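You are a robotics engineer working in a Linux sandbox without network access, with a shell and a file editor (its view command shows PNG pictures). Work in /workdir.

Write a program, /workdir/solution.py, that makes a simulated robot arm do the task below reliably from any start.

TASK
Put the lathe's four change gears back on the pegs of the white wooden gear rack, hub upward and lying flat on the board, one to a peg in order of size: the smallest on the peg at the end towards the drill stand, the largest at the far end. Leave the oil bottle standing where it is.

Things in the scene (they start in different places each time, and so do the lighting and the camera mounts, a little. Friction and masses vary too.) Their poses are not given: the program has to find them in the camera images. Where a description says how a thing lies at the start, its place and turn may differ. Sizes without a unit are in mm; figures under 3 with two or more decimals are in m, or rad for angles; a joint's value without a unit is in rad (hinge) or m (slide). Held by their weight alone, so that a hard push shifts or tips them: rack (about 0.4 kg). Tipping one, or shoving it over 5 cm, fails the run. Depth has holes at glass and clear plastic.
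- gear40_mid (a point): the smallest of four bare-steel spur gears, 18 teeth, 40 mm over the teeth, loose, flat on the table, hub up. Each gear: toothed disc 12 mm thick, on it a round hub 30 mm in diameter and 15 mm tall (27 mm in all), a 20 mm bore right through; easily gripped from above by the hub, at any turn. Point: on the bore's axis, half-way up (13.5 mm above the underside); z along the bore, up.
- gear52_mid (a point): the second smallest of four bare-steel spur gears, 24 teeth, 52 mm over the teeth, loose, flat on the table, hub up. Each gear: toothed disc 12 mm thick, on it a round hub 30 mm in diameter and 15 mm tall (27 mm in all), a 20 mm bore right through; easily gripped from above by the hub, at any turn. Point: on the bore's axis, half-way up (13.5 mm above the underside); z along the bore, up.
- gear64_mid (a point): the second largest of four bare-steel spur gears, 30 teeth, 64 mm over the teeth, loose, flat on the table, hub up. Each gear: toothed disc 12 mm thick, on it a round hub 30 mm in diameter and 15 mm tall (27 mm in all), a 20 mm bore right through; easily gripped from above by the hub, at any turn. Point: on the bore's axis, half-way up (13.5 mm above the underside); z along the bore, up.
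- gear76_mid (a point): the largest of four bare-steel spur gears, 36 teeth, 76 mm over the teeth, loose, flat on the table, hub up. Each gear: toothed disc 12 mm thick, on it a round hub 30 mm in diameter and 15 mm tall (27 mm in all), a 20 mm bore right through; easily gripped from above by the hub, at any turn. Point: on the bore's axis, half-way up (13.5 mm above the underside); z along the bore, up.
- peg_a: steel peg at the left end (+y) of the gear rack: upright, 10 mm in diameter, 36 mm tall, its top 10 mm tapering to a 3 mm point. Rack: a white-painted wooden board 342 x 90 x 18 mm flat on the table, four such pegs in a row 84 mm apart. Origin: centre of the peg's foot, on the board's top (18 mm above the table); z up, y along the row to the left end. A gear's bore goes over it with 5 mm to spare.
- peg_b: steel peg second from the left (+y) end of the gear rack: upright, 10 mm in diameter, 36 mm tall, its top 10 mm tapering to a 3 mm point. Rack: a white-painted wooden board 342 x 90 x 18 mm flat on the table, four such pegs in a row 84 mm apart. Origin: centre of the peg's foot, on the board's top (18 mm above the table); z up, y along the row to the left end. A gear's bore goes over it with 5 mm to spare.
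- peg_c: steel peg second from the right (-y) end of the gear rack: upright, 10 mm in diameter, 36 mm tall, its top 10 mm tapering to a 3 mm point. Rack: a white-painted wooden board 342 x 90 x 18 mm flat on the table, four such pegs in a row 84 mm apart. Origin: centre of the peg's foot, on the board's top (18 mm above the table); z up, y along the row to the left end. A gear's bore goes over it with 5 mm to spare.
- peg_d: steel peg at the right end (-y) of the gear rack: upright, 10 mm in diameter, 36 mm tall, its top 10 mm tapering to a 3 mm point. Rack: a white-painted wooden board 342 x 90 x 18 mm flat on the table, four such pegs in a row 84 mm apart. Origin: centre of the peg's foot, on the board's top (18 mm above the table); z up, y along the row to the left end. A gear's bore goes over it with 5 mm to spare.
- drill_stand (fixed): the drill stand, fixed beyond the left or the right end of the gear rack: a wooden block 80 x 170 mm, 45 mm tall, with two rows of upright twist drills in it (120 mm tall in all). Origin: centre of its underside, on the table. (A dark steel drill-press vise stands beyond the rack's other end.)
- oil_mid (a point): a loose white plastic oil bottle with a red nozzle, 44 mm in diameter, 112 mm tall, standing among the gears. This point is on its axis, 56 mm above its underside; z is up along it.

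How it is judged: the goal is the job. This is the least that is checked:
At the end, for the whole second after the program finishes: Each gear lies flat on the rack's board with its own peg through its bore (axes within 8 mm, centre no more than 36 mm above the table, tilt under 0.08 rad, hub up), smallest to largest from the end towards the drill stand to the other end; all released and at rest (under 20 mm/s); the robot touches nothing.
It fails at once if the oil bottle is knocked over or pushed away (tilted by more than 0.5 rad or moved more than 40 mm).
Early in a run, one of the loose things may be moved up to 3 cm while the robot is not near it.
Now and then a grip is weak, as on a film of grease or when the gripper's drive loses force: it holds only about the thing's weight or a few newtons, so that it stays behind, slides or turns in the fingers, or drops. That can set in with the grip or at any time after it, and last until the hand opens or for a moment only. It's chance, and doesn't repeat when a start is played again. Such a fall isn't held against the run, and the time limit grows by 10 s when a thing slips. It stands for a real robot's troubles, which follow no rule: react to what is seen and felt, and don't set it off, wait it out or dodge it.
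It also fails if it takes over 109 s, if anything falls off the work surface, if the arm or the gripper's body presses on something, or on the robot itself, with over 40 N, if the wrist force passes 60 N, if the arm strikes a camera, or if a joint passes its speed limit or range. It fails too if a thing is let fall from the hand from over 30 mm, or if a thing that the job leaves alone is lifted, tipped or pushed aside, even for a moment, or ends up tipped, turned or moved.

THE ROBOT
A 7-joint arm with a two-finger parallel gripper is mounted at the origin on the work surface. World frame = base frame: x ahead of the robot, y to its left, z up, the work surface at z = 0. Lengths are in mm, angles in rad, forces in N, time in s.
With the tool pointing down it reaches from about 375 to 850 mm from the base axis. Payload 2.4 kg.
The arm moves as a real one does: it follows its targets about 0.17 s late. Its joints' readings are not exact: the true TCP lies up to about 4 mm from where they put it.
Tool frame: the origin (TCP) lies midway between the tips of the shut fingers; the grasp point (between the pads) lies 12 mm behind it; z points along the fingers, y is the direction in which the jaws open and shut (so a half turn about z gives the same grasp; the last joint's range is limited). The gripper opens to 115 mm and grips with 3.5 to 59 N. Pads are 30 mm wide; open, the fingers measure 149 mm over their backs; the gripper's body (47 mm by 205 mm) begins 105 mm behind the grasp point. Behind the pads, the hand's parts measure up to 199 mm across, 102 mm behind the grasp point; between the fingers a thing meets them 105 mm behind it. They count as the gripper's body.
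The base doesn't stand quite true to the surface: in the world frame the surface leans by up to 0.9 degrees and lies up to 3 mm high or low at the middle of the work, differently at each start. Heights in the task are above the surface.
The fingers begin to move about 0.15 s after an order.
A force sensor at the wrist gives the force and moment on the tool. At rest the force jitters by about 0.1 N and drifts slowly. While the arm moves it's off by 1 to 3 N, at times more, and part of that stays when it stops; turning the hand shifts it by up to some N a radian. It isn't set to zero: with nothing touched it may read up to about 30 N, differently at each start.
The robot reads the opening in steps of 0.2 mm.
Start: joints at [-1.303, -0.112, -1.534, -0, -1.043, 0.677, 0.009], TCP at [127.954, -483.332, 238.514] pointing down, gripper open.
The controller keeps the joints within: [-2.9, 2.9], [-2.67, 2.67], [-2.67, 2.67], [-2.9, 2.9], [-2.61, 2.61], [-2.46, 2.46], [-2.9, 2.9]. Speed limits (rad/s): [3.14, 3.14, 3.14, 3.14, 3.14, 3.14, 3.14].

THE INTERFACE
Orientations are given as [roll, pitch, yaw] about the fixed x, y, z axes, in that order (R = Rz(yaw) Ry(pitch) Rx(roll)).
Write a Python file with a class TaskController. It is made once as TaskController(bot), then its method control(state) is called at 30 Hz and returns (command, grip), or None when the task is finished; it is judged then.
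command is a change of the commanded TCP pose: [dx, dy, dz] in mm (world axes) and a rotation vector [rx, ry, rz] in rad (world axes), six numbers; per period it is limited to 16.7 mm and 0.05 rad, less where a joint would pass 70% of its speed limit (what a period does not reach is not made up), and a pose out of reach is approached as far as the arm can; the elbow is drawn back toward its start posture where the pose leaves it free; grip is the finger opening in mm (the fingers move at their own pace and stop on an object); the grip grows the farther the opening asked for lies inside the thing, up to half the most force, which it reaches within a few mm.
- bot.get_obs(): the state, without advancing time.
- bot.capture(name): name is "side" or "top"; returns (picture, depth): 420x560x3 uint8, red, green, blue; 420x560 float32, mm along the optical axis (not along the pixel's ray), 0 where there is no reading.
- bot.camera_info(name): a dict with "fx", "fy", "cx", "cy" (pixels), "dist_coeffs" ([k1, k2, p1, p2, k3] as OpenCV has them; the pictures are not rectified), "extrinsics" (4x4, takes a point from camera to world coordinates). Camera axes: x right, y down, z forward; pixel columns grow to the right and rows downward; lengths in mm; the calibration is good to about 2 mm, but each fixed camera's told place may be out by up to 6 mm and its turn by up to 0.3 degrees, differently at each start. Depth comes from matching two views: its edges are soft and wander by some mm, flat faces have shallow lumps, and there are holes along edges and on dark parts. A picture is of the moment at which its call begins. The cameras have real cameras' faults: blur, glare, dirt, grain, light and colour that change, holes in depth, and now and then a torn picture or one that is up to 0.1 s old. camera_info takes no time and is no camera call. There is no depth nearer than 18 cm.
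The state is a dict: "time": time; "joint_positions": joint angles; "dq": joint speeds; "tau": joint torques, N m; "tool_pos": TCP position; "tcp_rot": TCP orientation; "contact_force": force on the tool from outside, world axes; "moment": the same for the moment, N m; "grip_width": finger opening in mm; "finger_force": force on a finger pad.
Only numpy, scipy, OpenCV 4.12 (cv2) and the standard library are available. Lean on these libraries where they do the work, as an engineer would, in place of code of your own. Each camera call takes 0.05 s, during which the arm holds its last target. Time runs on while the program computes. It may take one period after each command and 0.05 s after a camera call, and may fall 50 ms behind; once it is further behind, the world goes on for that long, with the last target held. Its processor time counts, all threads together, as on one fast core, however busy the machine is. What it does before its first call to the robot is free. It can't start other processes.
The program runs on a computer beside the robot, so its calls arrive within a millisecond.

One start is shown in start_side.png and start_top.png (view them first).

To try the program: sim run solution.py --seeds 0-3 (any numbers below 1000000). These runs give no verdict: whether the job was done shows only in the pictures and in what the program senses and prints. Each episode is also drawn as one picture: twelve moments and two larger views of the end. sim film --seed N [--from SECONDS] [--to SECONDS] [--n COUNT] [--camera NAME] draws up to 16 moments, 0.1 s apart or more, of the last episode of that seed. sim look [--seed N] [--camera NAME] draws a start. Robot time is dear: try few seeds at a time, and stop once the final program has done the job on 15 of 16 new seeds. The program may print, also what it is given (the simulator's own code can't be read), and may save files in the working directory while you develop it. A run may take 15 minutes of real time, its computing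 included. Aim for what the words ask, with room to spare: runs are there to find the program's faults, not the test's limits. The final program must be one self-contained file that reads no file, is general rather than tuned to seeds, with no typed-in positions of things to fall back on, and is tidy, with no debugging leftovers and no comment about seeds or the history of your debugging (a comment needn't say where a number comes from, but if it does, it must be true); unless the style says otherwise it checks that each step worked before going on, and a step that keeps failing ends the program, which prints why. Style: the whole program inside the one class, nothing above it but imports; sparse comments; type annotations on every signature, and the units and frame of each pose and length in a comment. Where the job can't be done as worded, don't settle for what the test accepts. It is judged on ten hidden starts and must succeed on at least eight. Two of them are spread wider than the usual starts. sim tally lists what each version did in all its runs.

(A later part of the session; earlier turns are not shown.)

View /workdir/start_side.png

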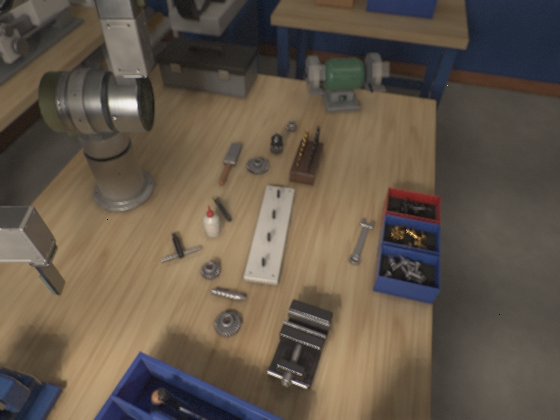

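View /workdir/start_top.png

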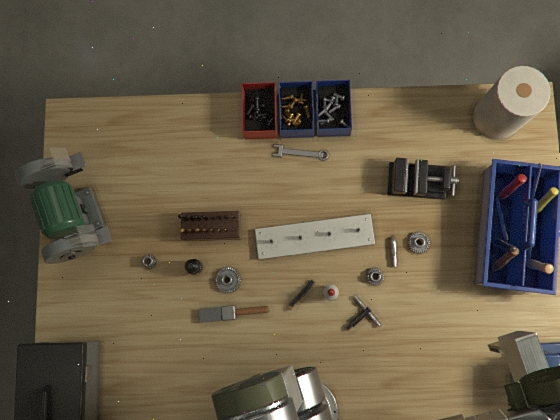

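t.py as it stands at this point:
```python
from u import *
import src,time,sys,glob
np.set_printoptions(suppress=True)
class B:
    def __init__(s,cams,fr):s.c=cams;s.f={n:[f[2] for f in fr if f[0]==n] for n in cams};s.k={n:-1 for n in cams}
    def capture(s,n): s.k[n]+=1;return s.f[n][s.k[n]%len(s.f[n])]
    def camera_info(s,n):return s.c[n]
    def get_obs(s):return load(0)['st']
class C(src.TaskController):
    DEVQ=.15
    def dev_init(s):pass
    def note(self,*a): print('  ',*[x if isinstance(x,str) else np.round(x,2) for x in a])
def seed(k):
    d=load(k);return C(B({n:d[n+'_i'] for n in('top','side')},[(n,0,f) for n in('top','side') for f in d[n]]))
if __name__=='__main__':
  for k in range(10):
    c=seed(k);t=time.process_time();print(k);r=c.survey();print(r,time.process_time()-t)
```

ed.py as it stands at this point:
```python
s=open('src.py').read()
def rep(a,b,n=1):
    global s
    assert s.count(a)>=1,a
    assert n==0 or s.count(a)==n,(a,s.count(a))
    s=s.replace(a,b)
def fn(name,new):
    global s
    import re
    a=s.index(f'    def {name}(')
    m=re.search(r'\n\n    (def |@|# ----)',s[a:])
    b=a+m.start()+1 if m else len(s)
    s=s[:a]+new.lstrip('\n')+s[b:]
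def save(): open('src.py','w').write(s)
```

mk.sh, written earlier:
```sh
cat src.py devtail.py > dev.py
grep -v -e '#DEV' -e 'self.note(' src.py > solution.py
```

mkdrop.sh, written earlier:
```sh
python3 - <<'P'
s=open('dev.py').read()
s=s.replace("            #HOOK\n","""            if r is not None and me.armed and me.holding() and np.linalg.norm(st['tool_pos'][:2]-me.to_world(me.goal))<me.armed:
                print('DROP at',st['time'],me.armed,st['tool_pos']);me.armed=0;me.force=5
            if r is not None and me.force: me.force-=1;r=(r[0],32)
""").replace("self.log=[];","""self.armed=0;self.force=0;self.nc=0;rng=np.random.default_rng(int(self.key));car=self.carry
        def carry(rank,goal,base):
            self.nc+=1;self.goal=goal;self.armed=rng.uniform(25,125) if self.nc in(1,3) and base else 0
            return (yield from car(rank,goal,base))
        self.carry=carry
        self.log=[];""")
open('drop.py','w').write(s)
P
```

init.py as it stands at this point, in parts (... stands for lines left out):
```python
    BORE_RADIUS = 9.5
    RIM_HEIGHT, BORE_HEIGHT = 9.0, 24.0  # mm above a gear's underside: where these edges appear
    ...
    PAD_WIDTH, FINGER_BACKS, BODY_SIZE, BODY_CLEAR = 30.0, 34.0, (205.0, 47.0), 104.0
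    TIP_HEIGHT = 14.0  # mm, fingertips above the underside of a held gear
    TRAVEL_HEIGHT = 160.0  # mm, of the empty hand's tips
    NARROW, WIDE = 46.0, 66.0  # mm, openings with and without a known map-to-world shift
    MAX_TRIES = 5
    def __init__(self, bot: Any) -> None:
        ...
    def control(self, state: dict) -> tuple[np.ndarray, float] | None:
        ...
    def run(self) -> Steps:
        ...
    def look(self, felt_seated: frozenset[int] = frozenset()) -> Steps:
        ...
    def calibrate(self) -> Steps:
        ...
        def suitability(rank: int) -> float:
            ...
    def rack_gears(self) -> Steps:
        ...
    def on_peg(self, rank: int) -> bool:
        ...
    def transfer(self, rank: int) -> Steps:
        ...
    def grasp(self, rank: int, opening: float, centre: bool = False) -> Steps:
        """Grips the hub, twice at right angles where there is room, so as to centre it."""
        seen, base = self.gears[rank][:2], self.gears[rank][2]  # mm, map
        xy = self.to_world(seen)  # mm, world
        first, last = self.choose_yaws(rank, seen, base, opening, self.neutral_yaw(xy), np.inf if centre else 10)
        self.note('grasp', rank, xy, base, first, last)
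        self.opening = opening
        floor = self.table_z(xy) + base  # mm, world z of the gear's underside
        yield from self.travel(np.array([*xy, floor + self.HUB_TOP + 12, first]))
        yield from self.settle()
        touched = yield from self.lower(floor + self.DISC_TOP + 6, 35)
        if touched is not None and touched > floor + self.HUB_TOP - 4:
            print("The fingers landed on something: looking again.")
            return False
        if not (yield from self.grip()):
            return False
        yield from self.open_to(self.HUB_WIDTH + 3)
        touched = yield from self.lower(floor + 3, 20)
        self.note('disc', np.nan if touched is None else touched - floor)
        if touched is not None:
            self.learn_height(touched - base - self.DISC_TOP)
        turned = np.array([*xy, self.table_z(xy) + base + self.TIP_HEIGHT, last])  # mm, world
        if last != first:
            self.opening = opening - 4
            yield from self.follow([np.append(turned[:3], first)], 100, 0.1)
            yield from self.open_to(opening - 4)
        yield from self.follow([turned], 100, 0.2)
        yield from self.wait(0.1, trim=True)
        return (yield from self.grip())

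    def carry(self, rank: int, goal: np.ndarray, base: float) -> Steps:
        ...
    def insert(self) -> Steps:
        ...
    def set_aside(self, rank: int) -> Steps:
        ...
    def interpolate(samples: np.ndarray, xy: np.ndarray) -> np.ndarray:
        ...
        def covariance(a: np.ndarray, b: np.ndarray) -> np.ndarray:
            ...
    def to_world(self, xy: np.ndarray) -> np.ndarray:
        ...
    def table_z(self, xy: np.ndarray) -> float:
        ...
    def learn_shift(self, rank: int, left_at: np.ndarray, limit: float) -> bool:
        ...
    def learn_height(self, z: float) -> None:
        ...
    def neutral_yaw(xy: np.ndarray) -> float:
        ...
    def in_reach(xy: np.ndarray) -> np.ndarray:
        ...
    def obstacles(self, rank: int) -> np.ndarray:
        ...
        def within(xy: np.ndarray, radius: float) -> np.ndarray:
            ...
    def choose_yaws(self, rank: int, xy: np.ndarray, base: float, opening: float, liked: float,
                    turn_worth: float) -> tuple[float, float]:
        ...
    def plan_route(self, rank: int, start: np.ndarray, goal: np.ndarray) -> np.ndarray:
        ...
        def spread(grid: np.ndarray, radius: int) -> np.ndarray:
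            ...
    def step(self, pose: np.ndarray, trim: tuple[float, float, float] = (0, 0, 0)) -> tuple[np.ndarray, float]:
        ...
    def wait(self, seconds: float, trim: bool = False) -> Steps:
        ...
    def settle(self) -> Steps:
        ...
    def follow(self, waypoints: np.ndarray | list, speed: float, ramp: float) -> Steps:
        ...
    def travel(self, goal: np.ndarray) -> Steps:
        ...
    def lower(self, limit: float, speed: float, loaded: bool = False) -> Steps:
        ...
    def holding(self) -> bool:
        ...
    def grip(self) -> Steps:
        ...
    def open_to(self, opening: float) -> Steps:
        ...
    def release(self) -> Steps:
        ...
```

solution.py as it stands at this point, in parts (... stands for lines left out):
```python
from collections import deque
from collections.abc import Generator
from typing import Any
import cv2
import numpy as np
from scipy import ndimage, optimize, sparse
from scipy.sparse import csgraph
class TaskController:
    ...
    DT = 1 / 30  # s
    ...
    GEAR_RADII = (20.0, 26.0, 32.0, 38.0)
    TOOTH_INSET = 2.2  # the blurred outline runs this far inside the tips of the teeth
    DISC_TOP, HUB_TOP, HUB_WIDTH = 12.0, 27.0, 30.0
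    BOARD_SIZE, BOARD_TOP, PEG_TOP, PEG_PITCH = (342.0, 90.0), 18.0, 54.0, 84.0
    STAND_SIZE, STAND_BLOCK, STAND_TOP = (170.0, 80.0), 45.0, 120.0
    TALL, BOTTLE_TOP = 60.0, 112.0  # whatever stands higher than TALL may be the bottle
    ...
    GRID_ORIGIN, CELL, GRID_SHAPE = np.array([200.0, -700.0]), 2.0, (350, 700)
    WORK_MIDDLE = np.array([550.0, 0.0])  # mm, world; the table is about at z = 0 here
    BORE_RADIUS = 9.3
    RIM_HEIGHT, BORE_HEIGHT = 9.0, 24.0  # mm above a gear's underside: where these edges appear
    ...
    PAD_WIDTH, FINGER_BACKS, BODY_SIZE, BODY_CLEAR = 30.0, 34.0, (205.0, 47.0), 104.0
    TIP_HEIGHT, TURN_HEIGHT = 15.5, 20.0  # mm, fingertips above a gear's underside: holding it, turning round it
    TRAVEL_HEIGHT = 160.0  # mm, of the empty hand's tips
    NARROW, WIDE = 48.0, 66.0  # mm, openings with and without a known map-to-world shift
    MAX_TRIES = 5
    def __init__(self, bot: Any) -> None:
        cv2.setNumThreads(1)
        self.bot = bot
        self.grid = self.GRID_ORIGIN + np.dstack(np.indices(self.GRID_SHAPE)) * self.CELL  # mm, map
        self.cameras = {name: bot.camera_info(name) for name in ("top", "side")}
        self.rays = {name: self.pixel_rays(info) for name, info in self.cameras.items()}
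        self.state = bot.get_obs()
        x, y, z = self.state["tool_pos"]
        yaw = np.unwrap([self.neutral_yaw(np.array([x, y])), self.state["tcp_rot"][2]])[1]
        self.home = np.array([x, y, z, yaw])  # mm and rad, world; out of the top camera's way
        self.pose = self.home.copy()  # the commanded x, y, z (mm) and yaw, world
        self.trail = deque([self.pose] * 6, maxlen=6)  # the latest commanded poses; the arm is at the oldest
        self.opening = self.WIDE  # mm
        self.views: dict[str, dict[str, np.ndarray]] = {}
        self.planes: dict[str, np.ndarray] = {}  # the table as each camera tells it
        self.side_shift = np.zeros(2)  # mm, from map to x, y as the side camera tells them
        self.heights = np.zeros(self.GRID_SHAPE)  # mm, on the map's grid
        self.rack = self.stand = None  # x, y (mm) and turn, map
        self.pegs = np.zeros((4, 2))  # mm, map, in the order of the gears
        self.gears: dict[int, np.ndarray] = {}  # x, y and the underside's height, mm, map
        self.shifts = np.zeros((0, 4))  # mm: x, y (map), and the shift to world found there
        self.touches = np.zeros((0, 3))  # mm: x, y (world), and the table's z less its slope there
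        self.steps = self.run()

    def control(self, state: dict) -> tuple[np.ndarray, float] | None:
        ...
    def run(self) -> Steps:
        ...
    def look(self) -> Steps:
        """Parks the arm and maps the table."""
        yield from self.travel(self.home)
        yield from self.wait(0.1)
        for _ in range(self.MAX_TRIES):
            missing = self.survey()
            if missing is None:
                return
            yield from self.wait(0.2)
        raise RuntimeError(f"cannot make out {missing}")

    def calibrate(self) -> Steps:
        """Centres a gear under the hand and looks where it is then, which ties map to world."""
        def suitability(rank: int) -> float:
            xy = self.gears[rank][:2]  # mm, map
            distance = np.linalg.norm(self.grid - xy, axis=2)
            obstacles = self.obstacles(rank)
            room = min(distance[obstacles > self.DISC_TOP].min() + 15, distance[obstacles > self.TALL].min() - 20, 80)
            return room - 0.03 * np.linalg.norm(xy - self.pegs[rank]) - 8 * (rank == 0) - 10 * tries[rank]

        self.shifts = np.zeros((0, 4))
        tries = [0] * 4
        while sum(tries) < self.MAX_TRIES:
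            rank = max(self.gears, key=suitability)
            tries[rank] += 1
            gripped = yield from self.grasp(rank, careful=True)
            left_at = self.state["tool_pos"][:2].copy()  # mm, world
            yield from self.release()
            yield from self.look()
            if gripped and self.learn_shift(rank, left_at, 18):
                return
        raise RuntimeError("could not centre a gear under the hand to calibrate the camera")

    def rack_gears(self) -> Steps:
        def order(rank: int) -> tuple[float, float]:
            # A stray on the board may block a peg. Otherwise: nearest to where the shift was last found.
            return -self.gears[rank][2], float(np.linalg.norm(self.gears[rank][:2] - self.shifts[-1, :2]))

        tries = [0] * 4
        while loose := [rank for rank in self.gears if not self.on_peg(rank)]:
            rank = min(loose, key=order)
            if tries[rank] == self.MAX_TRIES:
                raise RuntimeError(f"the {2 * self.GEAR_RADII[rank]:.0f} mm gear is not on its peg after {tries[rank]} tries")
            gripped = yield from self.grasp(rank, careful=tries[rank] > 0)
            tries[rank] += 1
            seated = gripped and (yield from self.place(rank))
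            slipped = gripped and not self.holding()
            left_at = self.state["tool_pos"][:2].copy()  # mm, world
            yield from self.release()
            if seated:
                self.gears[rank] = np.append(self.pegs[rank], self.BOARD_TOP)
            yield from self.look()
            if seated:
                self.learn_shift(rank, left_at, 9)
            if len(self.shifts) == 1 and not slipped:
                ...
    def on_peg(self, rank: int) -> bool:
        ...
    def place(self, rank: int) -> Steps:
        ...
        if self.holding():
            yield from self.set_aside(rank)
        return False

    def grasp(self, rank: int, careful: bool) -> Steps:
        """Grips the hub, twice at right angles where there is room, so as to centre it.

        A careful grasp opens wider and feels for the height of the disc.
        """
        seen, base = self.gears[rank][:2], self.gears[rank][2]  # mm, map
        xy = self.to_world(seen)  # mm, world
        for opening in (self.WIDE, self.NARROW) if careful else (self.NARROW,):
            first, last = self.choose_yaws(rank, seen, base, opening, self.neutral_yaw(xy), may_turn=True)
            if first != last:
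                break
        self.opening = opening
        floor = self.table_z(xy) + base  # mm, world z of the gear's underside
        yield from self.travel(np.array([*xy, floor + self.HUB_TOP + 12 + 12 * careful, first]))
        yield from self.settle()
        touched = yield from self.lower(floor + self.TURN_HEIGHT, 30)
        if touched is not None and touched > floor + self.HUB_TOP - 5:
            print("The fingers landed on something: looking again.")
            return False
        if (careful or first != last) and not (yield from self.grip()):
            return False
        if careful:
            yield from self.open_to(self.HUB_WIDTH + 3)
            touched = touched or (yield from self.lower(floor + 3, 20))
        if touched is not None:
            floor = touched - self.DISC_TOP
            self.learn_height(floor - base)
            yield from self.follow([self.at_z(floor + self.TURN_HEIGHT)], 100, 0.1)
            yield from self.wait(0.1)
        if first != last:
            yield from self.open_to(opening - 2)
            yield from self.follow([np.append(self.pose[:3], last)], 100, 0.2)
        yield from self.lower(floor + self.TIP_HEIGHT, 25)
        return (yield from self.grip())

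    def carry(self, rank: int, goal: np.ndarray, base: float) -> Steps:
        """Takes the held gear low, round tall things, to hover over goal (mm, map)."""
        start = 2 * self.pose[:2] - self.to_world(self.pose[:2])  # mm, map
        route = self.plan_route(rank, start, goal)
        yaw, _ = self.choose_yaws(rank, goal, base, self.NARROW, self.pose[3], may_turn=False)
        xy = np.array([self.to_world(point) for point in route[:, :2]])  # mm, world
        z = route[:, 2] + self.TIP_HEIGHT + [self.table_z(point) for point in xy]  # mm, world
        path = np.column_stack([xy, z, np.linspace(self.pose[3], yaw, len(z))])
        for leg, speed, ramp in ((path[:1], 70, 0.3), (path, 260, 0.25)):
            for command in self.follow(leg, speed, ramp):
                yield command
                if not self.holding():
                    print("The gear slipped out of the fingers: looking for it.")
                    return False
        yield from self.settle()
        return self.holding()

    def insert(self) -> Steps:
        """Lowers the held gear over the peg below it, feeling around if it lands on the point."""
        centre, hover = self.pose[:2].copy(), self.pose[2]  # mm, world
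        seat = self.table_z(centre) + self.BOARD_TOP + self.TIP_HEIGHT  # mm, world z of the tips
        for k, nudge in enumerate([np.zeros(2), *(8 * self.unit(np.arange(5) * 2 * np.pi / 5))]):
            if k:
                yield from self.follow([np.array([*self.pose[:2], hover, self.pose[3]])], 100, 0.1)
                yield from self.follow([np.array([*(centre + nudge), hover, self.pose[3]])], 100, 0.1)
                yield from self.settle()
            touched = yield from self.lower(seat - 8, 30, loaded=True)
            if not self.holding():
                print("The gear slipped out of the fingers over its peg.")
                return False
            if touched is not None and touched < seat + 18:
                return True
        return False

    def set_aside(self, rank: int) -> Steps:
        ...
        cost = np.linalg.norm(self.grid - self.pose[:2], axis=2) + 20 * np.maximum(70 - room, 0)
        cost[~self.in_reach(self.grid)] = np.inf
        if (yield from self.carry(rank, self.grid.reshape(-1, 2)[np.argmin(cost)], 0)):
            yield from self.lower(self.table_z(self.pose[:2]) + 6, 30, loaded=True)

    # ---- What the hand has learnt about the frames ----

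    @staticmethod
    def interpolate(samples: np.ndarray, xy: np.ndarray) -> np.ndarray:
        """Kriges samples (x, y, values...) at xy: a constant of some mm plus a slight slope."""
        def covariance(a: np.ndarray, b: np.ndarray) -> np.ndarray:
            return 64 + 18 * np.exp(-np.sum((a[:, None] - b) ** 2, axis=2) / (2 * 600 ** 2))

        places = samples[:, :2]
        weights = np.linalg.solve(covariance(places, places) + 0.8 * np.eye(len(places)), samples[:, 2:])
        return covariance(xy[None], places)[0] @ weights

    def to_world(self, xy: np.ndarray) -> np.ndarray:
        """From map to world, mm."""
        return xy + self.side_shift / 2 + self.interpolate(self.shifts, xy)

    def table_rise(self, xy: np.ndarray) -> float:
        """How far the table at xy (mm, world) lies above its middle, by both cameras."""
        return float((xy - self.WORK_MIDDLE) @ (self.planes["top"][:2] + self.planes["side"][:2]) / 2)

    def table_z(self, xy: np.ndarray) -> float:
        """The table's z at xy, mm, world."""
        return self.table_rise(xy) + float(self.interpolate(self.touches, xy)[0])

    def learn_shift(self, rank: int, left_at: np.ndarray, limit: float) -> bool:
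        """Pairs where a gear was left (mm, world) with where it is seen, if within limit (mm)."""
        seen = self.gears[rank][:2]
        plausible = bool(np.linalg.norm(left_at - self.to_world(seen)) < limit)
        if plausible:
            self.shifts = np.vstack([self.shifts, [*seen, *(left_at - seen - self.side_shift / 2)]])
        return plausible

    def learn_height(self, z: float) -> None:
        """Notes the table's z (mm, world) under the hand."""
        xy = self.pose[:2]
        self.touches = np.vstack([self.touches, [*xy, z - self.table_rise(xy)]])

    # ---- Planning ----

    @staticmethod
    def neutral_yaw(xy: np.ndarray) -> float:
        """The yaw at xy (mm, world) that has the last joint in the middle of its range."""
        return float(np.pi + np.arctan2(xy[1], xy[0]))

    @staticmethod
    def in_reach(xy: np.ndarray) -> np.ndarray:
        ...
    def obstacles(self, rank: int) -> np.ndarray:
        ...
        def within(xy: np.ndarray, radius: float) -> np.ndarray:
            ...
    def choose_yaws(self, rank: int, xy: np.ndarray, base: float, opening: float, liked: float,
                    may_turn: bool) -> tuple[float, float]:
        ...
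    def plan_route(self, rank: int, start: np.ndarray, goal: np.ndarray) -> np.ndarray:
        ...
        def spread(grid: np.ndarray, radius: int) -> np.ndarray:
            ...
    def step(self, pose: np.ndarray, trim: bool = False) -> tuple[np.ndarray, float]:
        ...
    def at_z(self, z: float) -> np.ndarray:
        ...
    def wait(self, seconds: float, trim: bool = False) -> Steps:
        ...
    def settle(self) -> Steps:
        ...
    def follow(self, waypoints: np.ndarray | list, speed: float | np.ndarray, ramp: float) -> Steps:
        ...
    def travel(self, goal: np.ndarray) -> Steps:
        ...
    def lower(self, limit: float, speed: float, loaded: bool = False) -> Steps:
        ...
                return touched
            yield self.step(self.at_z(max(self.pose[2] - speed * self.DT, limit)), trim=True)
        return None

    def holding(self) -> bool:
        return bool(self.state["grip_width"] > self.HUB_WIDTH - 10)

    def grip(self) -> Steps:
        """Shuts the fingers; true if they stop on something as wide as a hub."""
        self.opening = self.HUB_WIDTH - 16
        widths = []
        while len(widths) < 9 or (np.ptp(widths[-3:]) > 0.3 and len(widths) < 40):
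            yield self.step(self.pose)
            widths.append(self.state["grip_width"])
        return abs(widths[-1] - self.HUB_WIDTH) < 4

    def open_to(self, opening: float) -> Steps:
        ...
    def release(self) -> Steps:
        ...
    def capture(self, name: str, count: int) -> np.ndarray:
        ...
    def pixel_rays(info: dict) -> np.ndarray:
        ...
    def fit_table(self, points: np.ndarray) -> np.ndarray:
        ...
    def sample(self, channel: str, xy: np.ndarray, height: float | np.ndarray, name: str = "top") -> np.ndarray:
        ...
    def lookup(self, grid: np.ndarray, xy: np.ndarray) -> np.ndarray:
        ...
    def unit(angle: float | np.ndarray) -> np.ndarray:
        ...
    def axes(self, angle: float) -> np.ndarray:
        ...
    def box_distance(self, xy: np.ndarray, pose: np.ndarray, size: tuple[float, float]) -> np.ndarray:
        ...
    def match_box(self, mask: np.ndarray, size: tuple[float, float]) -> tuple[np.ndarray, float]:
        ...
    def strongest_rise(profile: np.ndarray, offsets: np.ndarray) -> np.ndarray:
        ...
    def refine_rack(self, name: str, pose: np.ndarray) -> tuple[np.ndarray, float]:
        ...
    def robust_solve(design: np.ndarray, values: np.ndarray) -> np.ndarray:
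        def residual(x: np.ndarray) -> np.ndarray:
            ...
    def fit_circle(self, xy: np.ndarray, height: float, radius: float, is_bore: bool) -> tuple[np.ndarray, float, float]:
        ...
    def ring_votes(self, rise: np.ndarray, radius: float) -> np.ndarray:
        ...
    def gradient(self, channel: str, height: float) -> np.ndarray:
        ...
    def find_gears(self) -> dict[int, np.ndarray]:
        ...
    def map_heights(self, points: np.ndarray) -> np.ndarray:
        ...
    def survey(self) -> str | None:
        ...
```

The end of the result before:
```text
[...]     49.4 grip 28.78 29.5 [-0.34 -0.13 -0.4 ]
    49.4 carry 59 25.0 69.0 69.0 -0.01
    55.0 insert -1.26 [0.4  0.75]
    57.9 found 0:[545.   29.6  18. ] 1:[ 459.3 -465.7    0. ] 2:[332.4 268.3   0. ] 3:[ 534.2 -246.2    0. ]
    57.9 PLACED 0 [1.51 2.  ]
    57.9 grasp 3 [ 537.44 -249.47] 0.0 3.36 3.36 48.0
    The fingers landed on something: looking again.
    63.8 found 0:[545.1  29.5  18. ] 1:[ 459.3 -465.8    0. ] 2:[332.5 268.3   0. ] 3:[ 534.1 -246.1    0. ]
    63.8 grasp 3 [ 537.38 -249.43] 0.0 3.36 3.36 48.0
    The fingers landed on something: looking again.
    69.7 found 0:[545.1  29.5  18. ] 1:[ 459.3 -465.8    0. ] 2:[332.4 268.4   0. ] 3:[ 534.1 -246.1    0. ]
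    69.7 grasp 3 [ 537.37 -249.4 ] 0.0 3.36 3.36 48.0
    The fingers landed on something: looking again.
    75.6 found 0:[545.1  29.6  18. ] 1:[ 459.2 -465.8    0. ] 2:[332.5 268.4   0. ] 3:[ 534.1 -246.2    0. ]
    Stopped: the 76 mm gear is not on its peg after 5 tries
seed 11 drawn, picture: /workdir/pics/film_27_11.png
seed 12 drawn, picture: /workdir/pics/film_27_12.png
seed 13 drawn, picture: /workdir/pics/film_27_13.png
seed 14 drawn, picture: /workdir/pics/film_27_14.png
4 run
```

```bash
cd /workdir; cat > v4.py <<'E'
from t import *
import sys
rows=[]
for key,xy in eval(sys.argv[1]):
    cams,fr,log=pickle.load(open(f'data/run{key}.pkl','rb'))
    c=C(B(cams,fr[-8:]));c.DEVQ=.4;c.survey();row=[]
    for n in('top','side'):
        u,v=proj(np.array([*xy,20.]),cams[n]).astype(int);r=25
        im=np.mean([f[2][0] for f in fr[-8:] if f[0]==n],0).astype(np.uint8)[...,::-1]
        h=cv2.applyColorMap(np.clip((c.views[n]['height']+8)*4.5,0,255).astype(np.uint8),cv2.COLORMAP_TURBO)
        row+=[cv2.resize(a[v-r:v+r,u-r:u+r],(380,380),interpolation=cv2.INTER_CUBIC) for a in(im,h)]
    print('edge dist',c.box_distance(np.array(xy),c.rack,c.BOARD_SIZE))
    rows.append(np.hstack(row))
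cv2.imwrite('pics/a.png',np.vstack(rows))
E
python3 v4.py "[(313977,(537.6,-75.7)),(357260,(571.5,-38.5)),(330009,(534,-246))]"
```

View /workdir/pics/a.png

```text
   rack [613.82  61.68   1.54] 0.95
   stand [650.   374.     1.77] 0.81
   side [-8.34 -3.18  0.01] 0.87
     cand [436.56  -0.18] 0.0 r 30.29 8.81 round 0.96 1.0 v 0.82 0.91 h 16.6 [-0.99 -0.22] q 0.85
     cand [ 381.8  -250.74] 0.0 r 16.76 8.05 round 0.92 1.0 v 0.76 0.82 h 17.55 [0.18 2.37] q 0.76
     cand [613.87 103.56] 18.0 r 27.44 9.3 round 0.92 0.92 v 0.61 0.84 h 18.4 [ 0.41 -0.41] q 0.67
     cand [537.61 -75.68] 0.0 r 37.72 7.45 round 0.96 1.0 v 0.52 0.88 h 25.07 [-4.88  0.46] q 0.68
   found 0:[ 381.8 -250.7    0. ] 1:[613.9 103.6  18. ] 2:[436.6  -0.2   0. ] 3:[537.6 -75.7   0. ]
edge dist 27.45516061461106
   rack [648.68   0.54   1.51] 0.96
   stand [656.   320.     1.57] 0.79
   side [-9.5  -0.62  0.  ] 0.86
     cand [ 602.09 -340.37] 0.0 r 23.26 9.4 round 0.94 1.0 v 0.8 0.85 h 18.65 [ 0.08 -1.44] q 0.8
     cand [ 450.53 -111.72] 0.0 r 16.47 9.22 round 0.92 1.0 v 0.75 0.82 h 12.46 [-0.8   0.42] q 0.75
     cand [571.44 -38.52] 0.0 r 30.54 7.81 round 0.92 0.92 v 0.7 0.85 h 27.44 [-4.03  0.9 ] q 0.71
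     cand [ 640.15 -124.13] 18.0 r 35.74 9.43 round 0.67 1.0 v 0.27 0.82 h 17.29 [5.58 2.27] q 0.45
   found 0:[ 450.5 -111.7    0. ] 1:[ 602.1 -340.4    0. ] 2:[571.4 -38.5   0. ] 3:[ 640.1 -124.1   18. ]
edge dist 29.777947212952242
   rack [572.84 -94.93   1.81] 0.97
   stand [602.  302.    1.7] 0.82
   side [ 1.45 -9.49  0.  ] 0.93
     cand [332.46 268.37] 0.0 r 30.4 8.07 round 1.0 1.0 v 0.84 0.84 h 15.2 [-0.17 -0.71] q 0.84
     cand [ 459.24 -465.76] 0.0 r 24.28 9.16 round 0.96 1.0 v 0.81 0.85 h 17.27 [ 0.33 -0.78] q 0.81
     cand [545.08  29.61] 18.0 r 19.79 9.44 round 1.0 0.98 v 0.6 0.84 h 17.88 [-0.25 -0.24] q 0.71
     cand [ 534.12 -246.15] 0.0 r 38.2 8.79 round 0.92 1.0 v 0.53 0.88 h 25.56 [-6.64 -2.68] q 0.67
   found 0:[545.1  29.6  18. ] 1:[ 459.2 -465.8    0. ] 2:[332.5 268.4   0. ] 3:[ 534.1 -246.2    0. ]
edge dist 27.874752809345807
```

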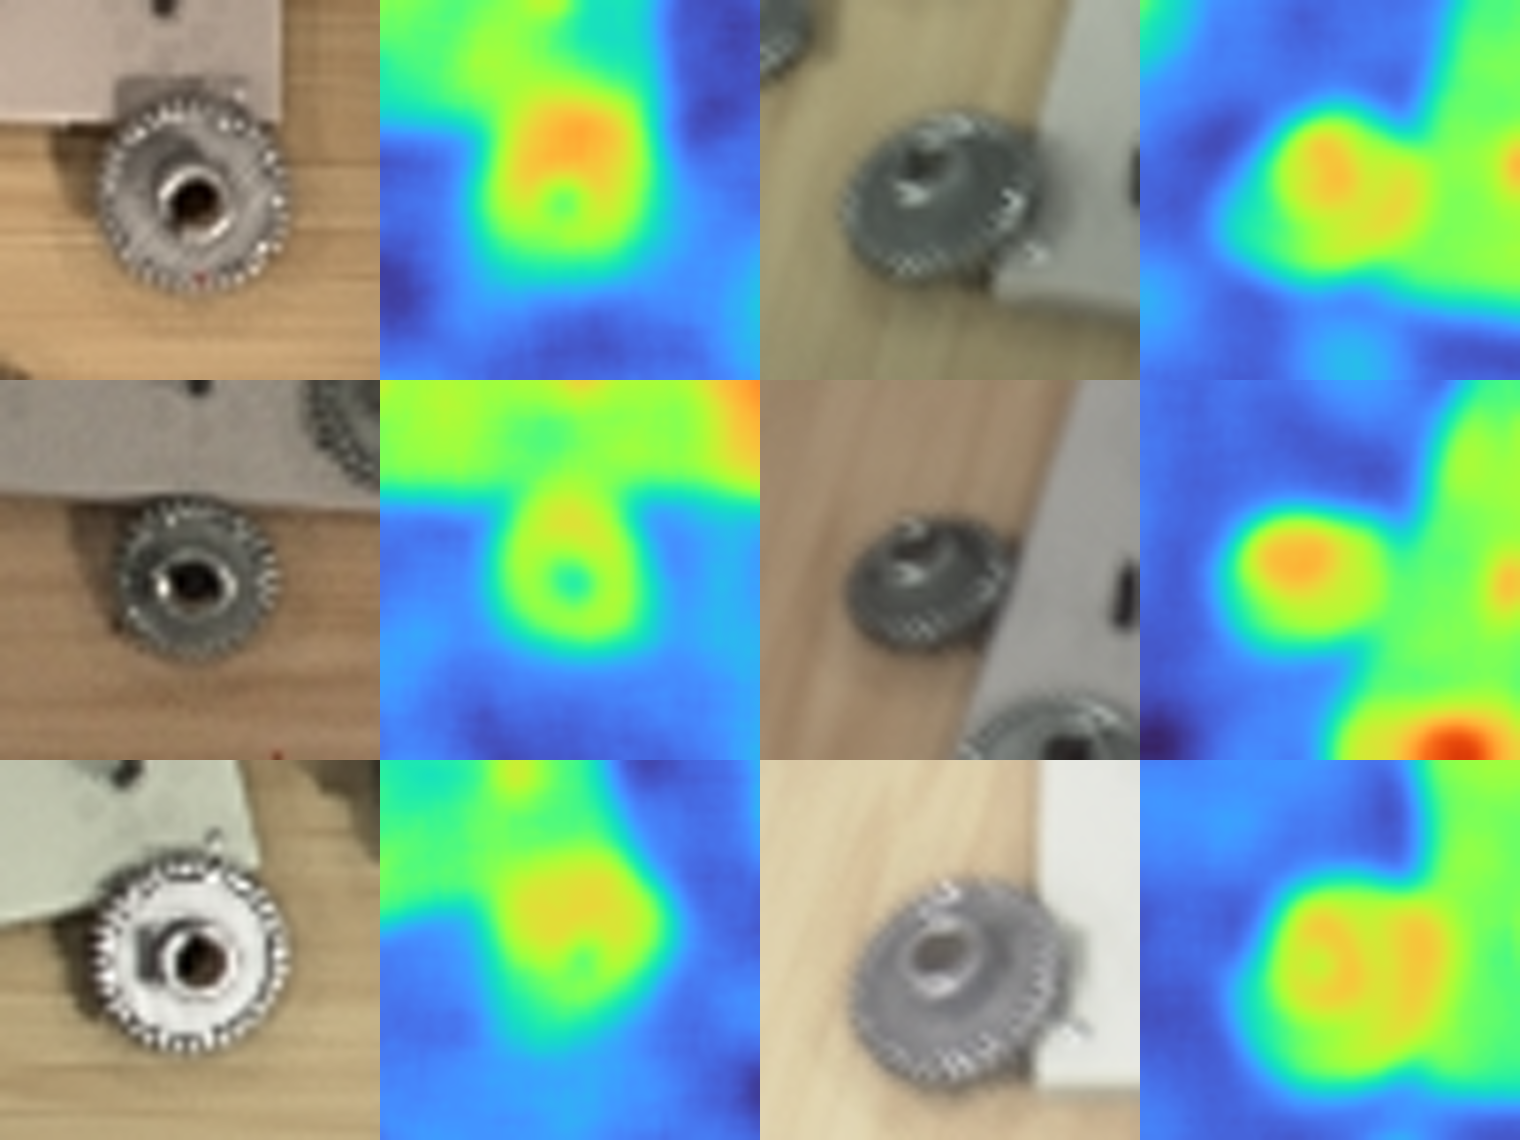

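```bash
cd /workdir; python3 - <<'E'
from ed import *
rep('''        A careful grasp opens wider and feels for the height of the disc.
''','''        A careful grasp opens wider and feels for the height of the disc. Gives "level",
        "askew" for a gear that was propped up on something, or None if nothing is held.
''')
rep('''        xy = self.to_world(seen)  # mm, world
        for opening''','''        xy = self.to_world(seen)  # mm, world
        if 0 < self.box_distance(seen, self.rack, self.BOARD_SIZE) < self.GEAR_RADII[rank]:
            # It leans on the board's edge: the pads get further down the hub from its low side.
            ways = self.unit(np.arange(16) * np.pi / 8)
            xy = xy + 7 * ways[np.argmax(self.box_distance(seen + ways, self.rack, self.BOARD_SIZE))]
        for opening''')
rep('''        yield from self.travel(np.array([*xy, floor + self.HUB_TOP + 12 + 12 * careful, first]))
''','''        top = self.heights[np.linalg.norm(self.grid - seen, axis=2) < self.GEAR_RADII[rank]].max() - base  # mm
        yield from self.travel(np.array([*xy, floor + max(self.HUB_TOP, top + 6) + 12 + 6 * careful, first]))
''')
rep('''touched > floor + self.HUB_TOP - 5:
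            print("The fingers landed on something: looking again.")
            return False
        if (careful or first != last) and not (yield from self.grip()):
            return False
''','''touched > floor + self.TURN_HEIGHT - 2:
            self.note('high', touched - floor)
            self.hang = touched - floor + 2
            return "askew" if (yield from self.grip(tolerance=12)) else None
        if (careful or first != last) and not (yield from self.grip()):
            return None
''')
rep("touched is not None and touched > floor + self.TURN_HEIGHT - 2","touched is not None")
a=s.index("            touched = touched or");b=s.index("        if first != last:\n            yield from self.open_to")
rep(s[a:b],'''            touched = yield from self.lower(floor + 3, 20)
            self.note('disc', np.nan if touched is None else touched - floor)
            if touched is not None:
                floor = touched - self.DISC_TOP
                if not len(self.shifts):
                    self.table_offset += floor - base - self.table_z(xy)
            yield from self.follow([self.at_z(floor + self.TURN_HEIGHT)], 100, 0.1)
            yield from self.wait(0.1)
''')
rep('''        yield from self.lower(floor + self.TIP_HEIGHT, 25)
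        return (yield from self.grip())''','''        yield from self.lower(floor + self.TIP_HEIGHT, 25)
        self.hang = self.TIP_HEIGHT
        return "level" if (yield from self.grip()) else None''')
rep("def grip(self) -> Steps:","def grip(self, tolerance: float = 4) -> Steps:")
rep("on something as wide as a hub.","on something as wide as a hub, within tolerance (mm).")
rep("return abs(widths[-1] - self.HUB_WIDTH) < 4","return self.holding() and abs(widths[-1] - self.HUB_WIDTH) < tolerance")
rep("route[:, 2] + self.TIP_HEIGHT +","route[:, 2] + self.hang +")
rep("        self.touches = np.zeros((0, 3))  # mm: x, y (world), and the table's z less its slope there\n",
"        self.table_offset = 0.0  # mm, the table's world z at WORK_MIDDLE, found by touch\n        self.hang = self.TIP_HEIGHT  # mm that the held gear reaches below the fingertips\n")
fn('learn_height','');fn('table_rise','')
fn('table_z','''
    def table_z(self, xy: np.ndarray) -> float:
        """The table's z at xy, mm, world."""
        slope = (self.planes["top"][:2] + self.planes["side"][:2]) / 2
        return float((xy - self.WORK_MIDDLE) @ slope + self.table_offset)
''')
rep("    @staticmethod\n    def interpolate","    def interpolate");fn('interpolate','')
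fn('to_world','''
    def to_world(self, xy: np.ndarray) -> np.ndarray:
        """From map to world, mm: midway between the two cameras, plus the kriged shifts found so far."""
        def covariance(a: np.ndarray, b: np.ndarray) -> np.ndarray:
            return 64 + 18 * np.exp(-np.sum((a[:, None] - b) ** 2, axis=2) / (2 * 600 ** 2))  # mm^2

        places, prior = self.shifts[:, :2], self.side_shift / 2
        weights = np.linalg.solve(covariance(places, places) + np.eye(len(places)), self.shifts[:, 2:] - prior)
        return xy + prior + covariance(xy[None], places)[0] @ weights
''')
rep('''                    print("The gear slipped out of the fingers: looking for it.")\n''','')
rep('''                print("The gear slipped out of the fingers over its peg.")\n''','')
rep('''            gripped = yield from self.grasp(rank, careful=True)''','''            hold = yield from self.grasp(rank, careful=True)''')
rep("if gripped and self.learn_shift",'if hold == "level" and self.learn_shift')
rep('''            gripped = yield from self.grasp(rank, careful=tries[rank] > 0)
            tries[rank] += 1
            seated = gripped and (yield from self.place(rank))
            slipped = gripped and not self.holding()
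''','''            hold = yield from self.grasp(rank, careful=tries[rank] > 0)
            tries[rank] += 1
            seated = (hold == "level" and (yield from self.carry(rank, self.pegs[rank], self.BOARD_TOP))
                      and (yield from self.insert()))
            if hold and not seated and self.holding():
                print(f"{name} was askew or missed its peg: setting it down on the table.")
                yield from self.set_aside(rank)
            slipped = hold and not self.holding()
            if slipped or not hold:
                print(f"{name} {'slipped out of the fingers' if slipped else 'was not gripped'}: looking again.")
''')
rep('''            if tries[rank] == self.MAX_TRIES:
                raise RuntimeError(f"the {2 * self.GEAR_RADII[rank]:.0f} mm gear is''','''            name = f"The {2 * self.GEAR_RADII[rank]:.0f} mm gear"
            if tries[rank] == self.MAX_TRIES:
                raise RuntimeError(f"{name} is''')
rep("if len(self.shifts) == 1 and not slipped:",'if len(self.shifts) == 1 and not slipped and (hold == "level" or sum(tries) == 1):')
rep('"could not centre','"Could not centre');rep('f"cannot make','f"Cannot make')
fn('place','')
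import ed,re
ed.s=ed.s[:400]+re.sub(r'\n{3,}','\n\n',ed.s[400:])
save()
E
sh mk.sh; sed -i 's/uniform(25,125)/uniform(55,125)/' mkdrop.sh; sh mkdrop.sh; sed -n '/def grasp/,/def carry/p' src.py
```

```text
    def grasp(self, rank: int, careful: bool) -> Steps:
        """Grips the hub, twice at right angles where there is room, so as to centre it.

        A careful grasp opens wider and feels for the height of the disc. Gives "level",
        "askew" for a gear that was propped up on something, or None if nothing is held.
        """
        seen, base = self.gears[rank][:2], self.gears[rank][2]  # mm, map
        xy = self.to_world(seen)  # mm, world
        if 0 < self.box_distance(seen, self.rack, self.BOARD_SIZE) < self.GEAR_RADII[rank]:
            # It leans on the board's edge: the pads get further down the hub from its low side.
            ways = self.unit(np.arange(16) * np.pi / 8)
            xy = xy + 7 * ways[np.argmax(self.box_distance(seen + ways, self.rack, self.BOARD_SIZE))]
        for opening in (self.WIDE, self.NARROW) if careful else (self.NARROW,):
            first, last = self.choose_yaws(rank, seen, base, opening, self.neutral_yaw(xy), may_turn=True)
            if first != last:
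                break
        self.note('grasp', rank, xy, base, first, last, opening)
        self.opening = opening
        floor = self.table_z(xy) + base  # mm, world z of the gear's underside
        top = self.heights[np.linalg.norm(self.grid - seen, axis=2) < self.GEAR_RADII[rank]].max() - base  # mm
        yield from self.travel(np.array([*xy, floor + max(self.HUB_TOP, top + 6) + 12 + 6 * careful, first]))
        yield from self.settle()
        touched = yield from self.lower(floor + self.TURN_HEIGHT, 30)
        if touched is not None:
            self.note('high', touched - floor)
            self.hang = touched - floor + 2
            return "askew" if (yield from self.grip(tolerance=12)) else None
        if (careful or first != last) and not (yield from self.grip()):
            return None
        if careful:
            yield from self.open_to(self.HUB_WIDTH + 3)
            touched = yield from self.lower(floor + 3, 20)
            self.note('disc', np.nan if touched is None else touched - floor)
            if touched is not None:
                floor = touched - self.DISC_TOP
                if not len(self.shifts):
                    self.table_offset += floor - base - self.table_z(xy)
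            yield from self.follow([self.at_z(floor + self.TURN_HEIGHT)], 100, 0.1)
            yield from self.wait(0.1)
        if first != last:
            yield from self.open_to(opening - 2)
            yield from self.follow([np.append(self.pose[:3], last)], 100, 0.2)
        yield from self.lower(floor + self.TIP_HEIGHT, 25)
        self.hang = self.TIP_HEIGHT
        return "level" if (yield from self.grip()) else None

    def carry(self, rank: int, goal: np.ndarray, base: float) -> Steps:
```

```bash
cd /workdir; python3 - <<'E'
from ed import *
rep('''        if 0 < self.box_distance(seen, self.rack, self.BOARD_SIZE) < self.GEAR_RADII[rank]:
            # It leans on the board's edge: the pads get further down the hub from its low side.
''','''        leaning = 0 < self.box_distance(seen, self.rack, self.BOARD_SIZE) < self.GEAR_RADII[rank] - 1
        if leaning:
            # On the board's edge: the pads get further down the hub from its low side.
''')
rep('''        if touched is not None:
            self.note('high', touched - floor)
            self.hang = touched - floor + 2
''','''        if leaning or touched is not None:
            self.note('high', self.pose[2] - floor)
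            self.hang = self.pose[2] - floor + 2
''')
save()
E
sh mk.sh; sh mkdrop.sh; sim run drop.py --seeds 12-17 > o.txt; grep -v -e yaws -e ' rack' -e shift -e stand -e side -e found o.txt
```

```text
seed 12: ran (101.22 s, 2.16 s of it while the program computed)
  peaks (forces smoothed over 0.04 s; joint_speed as a share of its limit): {'wrist_N': 18.04, 'joint_speed': 0.45}
  printed:
    key 313977
    0.1 grasp 3 [386.77 418.12] 0.0 3.18 4.75 66.0
    6.5 grip 28.46 29.5 [-0.16  0.42 -0.61]
    7.4 disc 11.74
    10.4 grip 28.94 29.51 [ 1.07  0.26 -0.39]
    14.2 grasp 3 [392.12 419.61] 0.0 3.18 4.75 48.0
    19.4 grip 28.46 29.5 [-0.3  -0.17 -0.98]
    21.8 grip 28.78 29.47 [-0.33 -0.21 -0.51]
    21.8 carry 79 25.0 69.0 69.0 -0.01
    DROP at 25.0 104.40968410751344 [507.33776339 -66.45900252  60.35033173]
    The 76 mm gear slipped out of the fingers: looking again.
    29.3 grasp 1 [452.87 225.09] 0.0 3.48 5.05 48.0
    34.1 grip 28.3 29.5 [ 0.03  0.07 -0.69]
    36.5 grip 28.62 29.48 [-0.23 -0.67 -0.61]
    36.5 carry 27 47.12 69.0 69.0 -0.04
    41.1 insert -0.74 [ 0.27 -0.13]
    44.7 PLACED 1 [2.02 1.04]
    44.7 grasp 3 [534.2  -73.49] 0.0 3.14 3.14 48.0
    48.9 high 27.0
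    49.3 grip 28.46 37.61 [-0.28 -0.8  -1.22]
    The 76 mm gear was askew or missed its peg: setting it down on the table.
    49.3 carry 6 33.0 33.0 33.0 -0.03
    55.0 grasp 2 [440.49  -1.58] 0.0 2.36 3.93 48.0
    59.2 grip 28.78 29.49 [-0.17  0.44 -0.78]
    61.6 grip 28.46 29.5 [-0.51 -0.26 -0.54]
    61.6 carry 26 27.0 69.0 69.0 0.03
    66.0 insert -1.03 [ 0.48 -1.  ]
    69.0 PLACED 2 [3.98 0.14]
    69.0 grasp 3 [506.11 -82.05] 0.0 2.2 3.77 66.0
    73.4 grip 28.62 29.48 [-0.15 -0.04 -0.73]
    74.3 disc 13.19
    77.3 grip 28.78 29.5 [ 0.05 -0.04 -0.61]
    77.3 carry 15 33.71 69.0 69.0 0.05
    81.1 insert 0.23 [0.24 0.08]
    83.9 PLACED 3 [2.82 2.22]
    83.9 grasp 0 [ 388.29 -252.84] 0.0 1.78 3.35 48.0
    87.6 grip 28.78 29.49 [ 0.1   0.02 -0.69]
    90.0 grip 29.1 29.49 [-0.22  0.23 -0.52]
    90.0 carry 75 25.47 69.0 69.0 -0.04
    95.9 insert -1.95 [-0.19  0.59]
    99.2 PLACED 0 [3.11 0.34]
    All four gears are on their pegs.
seed 13: ran (77.05 s, 2.28 s of it while the program computed)
  peaks (forces smoothed over 0.04 s; joint_speed as a share of its limit): {'wrist_N': 22.01, 'joint_speed': 0.45}
  printed:
    key 357260
    0.1 grasp 2 [418.27 435.74] 0.0 3.16 4.73 66.0
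    6.7 grip 28.3 29.5 [-0.09  0.25 -0.53]
    7.7 disc 10.94
    10.7 grip 28.94 29.5 [ 0.1   0.36 -0.52]
    14.5 grasp 2 [423.14 436.89] 0.0 3.16 4.73 48.0
    19.8 grip 28.46 29.5 [-0.17 -0.15 -0.92]
    22.3 grip 28.94 29.51 [-0.5  -0.36 -0.43]
    22.3 carry 71 25.0 69.0 69.0 0.05
    DROP at 25.3667 114.5637141788103 [550.89727977  16.61952782  62.9472216 ]
    The 64 mm gear slipped out of the fingers: looking again.
    29.3 grasp 3 [503.38 144.49] 0.0 2.63 4.2 48.0
    33.9 grip 28.3 29.49 [-0.37 -0.08 -0.87]
    36.3 grip 28.46 29.51 [-0.79  0.08 -0.68]
    36.3 carry 35 25.0 69.0 69.0 0.05
    40.9 insert -1.02 [ 0.37 -0.61]
    44.0 PLACED 3 [2.58 1.94]
    44.0 grasp 2 [522.77 -29.05] 0.0 3.22 3.22 48.0
    48.0 high 39.18
    48.3 grip 43.72 22.36 [ 4.58  0.61 -1.87]
    The 64 mm gear was not gripped: looking again.
    50.9 grasp 2 [522.55 -29.28] 0.0 3.35 3.35 48.0
    55.2 high 38.77
    55.5 grip 44.68 22.06 [ 5.2   0.45 -2.1 ]
    The 64 mm gear was not gripped: looking again.
    58.0 grasp 2 [522.15 -29.47] 0.0 3.35 3.35 48.0
    62.3 high 38.78
    62.6 grip 44.52 21.9 [ 5.22  0.53 -2.07]
    The 64 mm gear was not gripped: looking again.
    65.2 grasp 2 [517.38 -23.25] 0.0 2.31 3.88 66.0
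    69.4 high 25.3
    70.0 grip 27.35 28.41 [8.17 0.22 2.64]
    The 64 mm gear was askew or missed its peg: setting it down on the table.
    70.0 carry 3 25.0 25.0 25.0 -0.0
    Stopped: The 64 mm gear is not on its peg after 5 tries
seed 14: ran (98.25 s, 2.12 s of it while the program computed)
  peaks (forces smoothed over 0.04 s; joint_speed as a share of its limit): {'wrist_N': 16.77, 'joint_speed': 0.65}
  printed:
    key 330009
    0.1 grasp 3 [ 419.66 -242.35] 0.0 1.84 3.41 66.0
    5.0 grip 28.14 29.49 [ 0.31 -0.05 -0.14]
    6.0 disc 11.02
    9.0 grip 28.62 29.5 [ 0.58 -0.28 -0.58]
    11.5 grasp 3 [ 419.8  -238.59] 0.0 1.84 3.41 48.0
    15.2 grip 28.3 29.5 [-0.26  0.12 -0.79]
    17.7 grip 28.46 29.49 [ 0.19 -0.09 -0.51]
    17.7 carry 25 25.0 69.0 69.0 0.04
    DROP at 18.9417 106.68991329162222 [ 497.75129993 -228.12861029   57.58962922]
    The 76 mm gear slipped out of the fingers: looking again.
    22.2 grasp 3 [ 560.44 -220.35] 18.0 2.37 3.94 66.0
    26.5 grip 28.3 29.5 [-0.4   0.22 -0.84]
    27.5 disc 11.76
    30.4 grip 28.62 29.5 [ 0.8  -0.6  -0.34]
    30.4 carry 7 69.0 69.0 69.0 0.03
    34.2 insert -0.69 [0.29 0.04]
    37.1 PLACED 3 [-1.6  3.2]
    37.1 grasp 1 [ 463.43 -466.08] 0.0 0.78 2.35 48.0
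    40.7 grip 28.62 29.49 [ 0.22  0.01 -0.92]
    43.1 grip 29.1 29.5 [-0.13  0.37 -0.32]
    43.1 carry 54 25.0 69.0 69.0 0.04
    DROP at 45.575 87.66326315564152 [ 508.41098286 -108.85562956   79.43763674]
    The 52 mm gear slipped out of the fingers: looking again.
    48.9 grasp 1 [431.45 -75.36] 0.0 2.18 3.75 66.0
    53.3 grip 28.3 29.5 [ 0.07 -0.   -0.6 ]
    54.3 disc 11.93
    57.3 grip 28.46 29.5 [ 0.57 -0.4  -0.66]
    57.3 carry 19 25.0 69.0 69.0 -0.05
    61.2 insert -1.02 [ 0.39 -0.65]
    64.0 PLACED 1 [-0.73  2.58]
    64.0 grasp 2 [337.36 268.94] 0.0 3.04 4.61 48.0
    68.7 grip 28.78 29.5 [-0.16 -0.09 -0.84]
    71.1 grip 29.26 29.5 [-0.44 -0.11 -0.56]
    71.1 carry 68 25.0 69.0 69.0 0.01
    76.8 insert -1.45 [ 0.09 -0.9 ]
    80.2 PLACED 2 [-0.71  3.31]
    80.2 grasp 0 [454.98 389.04] 0.0 2.41 3.98 48.0
    85.4 grip 28.46 29.5 [-0.51 -0.1  -1.02]
    87.8 grip 28.62 29.51 [0.13 0.36 0.29]
    87.8 carry 60 25.0 69.0 69.0 -0.01
    93.4 insert -0.07 [0.47 0.8 ]
    96.3 PLACED 0 [-0.81  4.61]
    All four gears are on their pegs.
seed 15: ran (76.55 s, 2.62 s of it while the program computed)
  peaks (forces smoothed over 0.04 s; joint_speed as a share of its limit): {'wrist_N': 20.34, 'joint_speed': 0.45}
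  printed:
    key 312765
    0.2 grasp 2 [426.47 442.77] 0.0 3.16 4.73 66.0
    6.8 grip 14.31 11.8 [0.71 1.72 1.81]
    10.8 grasp 1 [ 543.06 -349.9 ] 0.0 2.57 4.14 66.0
    15.0 grip 27.98 29.5 [ 0.28  0.36 -0.9 ]
    16.1 disc 8.72
    19.1 grip 29.26 29.5 [ 1.16 -1.28  0.2 ]
    22.1 grasp 1 [ 544.56 -350.38] 0.0 2.44 4.01 48.0
    26.0 grip 28.62 29.5 [-0.01  0.26 -0.98]
    28.4 grip 28.94 29.5 [0.45 0.01 0.23]
    28.4 carry 60 25.0 69.0 69.0 -0.05
    DROP at 31.1333 82.22478091235166 [637.00295171  32.77813905  75.71446185]
    The 52 mm gear slipped out of the fingers: looking again.
    34.8 grasp 3 [ 492.05 -101.54] 0.0 2.16 3.73 48.0
    38.8 grip 28.78 29.49 [ 0.27  0.11 -0.71]
    41.2 grip 29.26 29.5 [-0.26 -0.48 -0.58]
    41.2 carry 63 25.0 69.0 69.0 -0.05
    47.0 insert -1.14 [ 1.32 -0.54]
    50.5 PLACED 3 [ 0.76 -3.15]
    50.5 grasp 0 [437.38 159.89] 0.0 2.71 4.28 48.0
    55.0 grip 28.62 29.49 [ 0.13 -0.37 -0.69]
    57.5 grip 29.1 29.5 [-0.36 -0.26 -0.54]
    57.5 carry 20 25.0 69.0 69.0 0.06
    DROP at 58.925 75.6640331345956 [523.06489419  65.13262272  77.8643106 ]
    The 40 mm gear slipped out of the fingers: looking again.
    62.7 grasp 1 [658.93  63.22] 0.0 3.24 3.24 48.0
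    68.0 grip 19.56 38.08 [ 0.84 -0.22 -0.23]
    The 52 mm gear was not gripped: looking again.
    Stopped: Cannot make out all four gears
seed 16: ran (92.37 s, 2.37 s of it while the program computed)
  peaks (forces smoothed over 0.04 s; joint_speed as a share of its limit): {'wrist_N': 22.13, 'joint_speed': 0.45}
  printed:
    key 323938
    0.1 grasp 2 [427.49 -74.41] 0.0 2.19 3.76 66.0
    5.3 grip 28.94 29.5 [ 0.44 -0.15 -0.1 ]
    6.2 disc 13.87
    9.2 grip 29.26 29.49 [-0.15  0.07 -0.71]
    11.9 grasp 2 [425.88 -73.68] 0.0 2.17 3.74 48.0
    15.9 grip 28.62 29.5 [ 0.14  0.44 -0.74]
    18.4 grip 29.1 29.49 [ 0.07  0.26 -0.54]
    18.4 carry 59 25.0 69.0 69.0 -0.03
    DROP at 21.2167 57.16183469672553 [599.23961509 144.12367278  83.07036867]
    The 64 mm gear slipped out of the fingers: looking again.
    25.0 grasp 1 [448.34 201.78] 0.0 2.77 4.34 48.0
    29.7 grip 28.94 29.5 [ 0.02  0.23 -0.72]
    32.1 grip 29.41 29.5 [-0.03 -0.84 -0.54]
    32.1 carry 18 25.0 69.0 69.0 0.01
    36.1 insert -1.69 [0.3 0.4]
    39.2 PLACED 1 [-1.85  0.42]
    39.2 grasp 3 [419.06 367.72] 0.0 3.07 4.64 48.0
    44.2 grip 28.62 29.5 [-0.44  0.64 -0.93]
    46.6 grip 28.94 29.5 [-0.07 -0.28 -0.47]
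    46.6 carry 20 25.0 69.0 69.0 -0.02
    DROP at 47.85 119.20953004188125 [476.11967304 338.48756225  54.11605677]
    The 76 mm gear slipped out of the fingers: looking again.
    51.8 grasp 3 [489.6  369.37] 0.0 3.0 4.57 66.0
    56.9 high 27.48
    57.7 grip 14.31 10.68 [ 1.83 -0.81 -0.05]
    The 76 mm gear was not gripped: looking again.
    61.5 grasp 3 [490.14 372.76] 0.0 3.0 4.57 66.0
    66.5 high 27.48
    67.3 grip 14.31 10.39 [ 1.92 -1.   -0.04]
    The 76 mm gear was not gripped: looking again.
    71.1 grasp 3 [491.12 376.44] 0.0 3.0 4.58 66.0
    76.2 high 27.51
    76.9 grip 14.31 9.97 [ 1.74 -0.87 -0.08]
    The 76 mm gear was not gripped: looking again.
    80.8 grasp 3 [491.47 379.97] 0.0 3.01 4.58 66.0
    85.8 high 27.58
    86.6 grip 14.31 9.14 [ 1.76 -0.59 -0.15]
    The 76 mm gear was not gripped: looking again.
    Stopped: The 76 mm gear is not on its peg after 5 tries
seed 17: stopped at 109.01 s: out of time (109.01 s, 2.16 s of it while the program computed)
  peaks (forces smoothed over 0.04 s; joint_speed as a share of its limit): {'wrist_N': 18.98, 'joint_speed': 0.45}
  printed:
    key 342420
    0.1 grasp 2 [ 437.9  -280.66] 0.0 1.8 3.37 66.0
    5.0 grip 28.62 29.49 [ 0.11 -0.21 -0.59]
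    5.9 disc 12.33
    8.9 grip 29.1 29.5 [ 0.19 -0.15 -0.58]
    11.3 grasp 2 [ 436.11 -274.18] 0.0 1.79 3.36 48.0
    15.0 grip 28.62 29.28 [ 0.13  0.16 -0.81]
    17.4 grip 29.1 29.49 [ 0.27  0.08 -0.51]
    17.4 carry 47 25.0 69.0 69.0 0.06
    DROP at 19.6167 121.1449880402792 [508.52967339  -0.71679645  60.65160746]
    The 64 mm gear slipped out of the fingers: looking again.
    23.1 grasp 3 [ 407.87 -432.83] 0.0 1.53 3.1 48.0
    26.7 grip 28.78 29.5 [ 0.38 -0.04 -0.88]
    29.1 grip 29.26 29.49 [ 0.48 -0.67  0.34]
    29.1 carry 77 25.0 69.0 69.0 -0.06
    35.1 insert 0.59 [0.03 0.36]
    38.3 PLACED 3 [-1.86  3.42]
    38.3 grasp 2 [512.03  71.47] 0.0 3.27 3.27 48.0
    42.3 high 35.18
    42.7 grip 26.39 29.26 [-0.54  0.51 -2.61]
    The 64 mm gear was askew or missed its peg: setting it down on the table.
    42.7 carry 12 42.0 42.0 27.0 0.05
    49.2 grasp 2 [452.77 155.37] 0.0 2.69 4.26 66.0
    54.1 grip 28.3 29.47 [ 0.29 -0.36 -0.65]
    55.1 disc 12.37
    58.0 grip 28.46 29.5 [ 0.74  0.19 -0.5 ]
    58.0 carry 19 25.0 69.0 69.0 -0.05
    62.1 insert -0.33 [0.17 0.49]
    65.2 PLACED 2 [-2.58  3.73]
    65.2 grasp 1 [460.95  52.72] 0.0 2.47 4.04 48.0
    69.4 grip 28.3 29.49 [ 0.01 -0.44 -0.85]
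    71.8 grip 28.46 29.5 [ 0.03 -0.62 -0.51]
    71.8 carry 20 25.0 69.0 69.0 0.03
    74.6 insert 34.63 [0.22 0.48]
    76.4 insert 34.67 [ 7.93 -0.54]
    78.6 insert 34.76 [3.77 7.9 ]
    80.5 insert 34.72 [-5.92  4.19]
    83.5 insert -0.83 [-5.77 -4.92]
    86.5 PLACED 1 [-3.31  1.63]
    86.5 grasp 0 [343.38 382.09] 0.0 3.2 4.77 48.0
    91.2 high 25.1
    91.7 grip 27.67 29.49 [-0.26  0.03 -2.49]
    The 40 mm gear was askew or missed its peg: setting it down on the table.
    91.7 carry 3 25.0 25.0 25.0 -0.01
    98.0 grasp 0 [350.81 395.1 ] 0.0 3.21 4.78 66.0
    103.5 grip 28.46 29.49 [-0.17  0.16 -0.68]
    104.6 disc 10.45
    107.5 grip 28.78 29.5 [ 0.34 -0.3  -0.57]
    107.5 carry 67 25.0 69.0 69.0 -0.06
seed 12 drawn, picture: /workdir/pics/film_33_12.png
seed 13 drawn, picture: /workdir/pics/film_33_13.png
seed 14 drawn, picture: /workdir/pics/film_33_14.png
seed 15 drawn, picture: /workdir/pics/film_33_15.png
seed 16 drawn, picture: /workdir/pics/film_33_16.png
seed 17 drawn, picture: /workdir/pics/film_33_17.png
6 run
```

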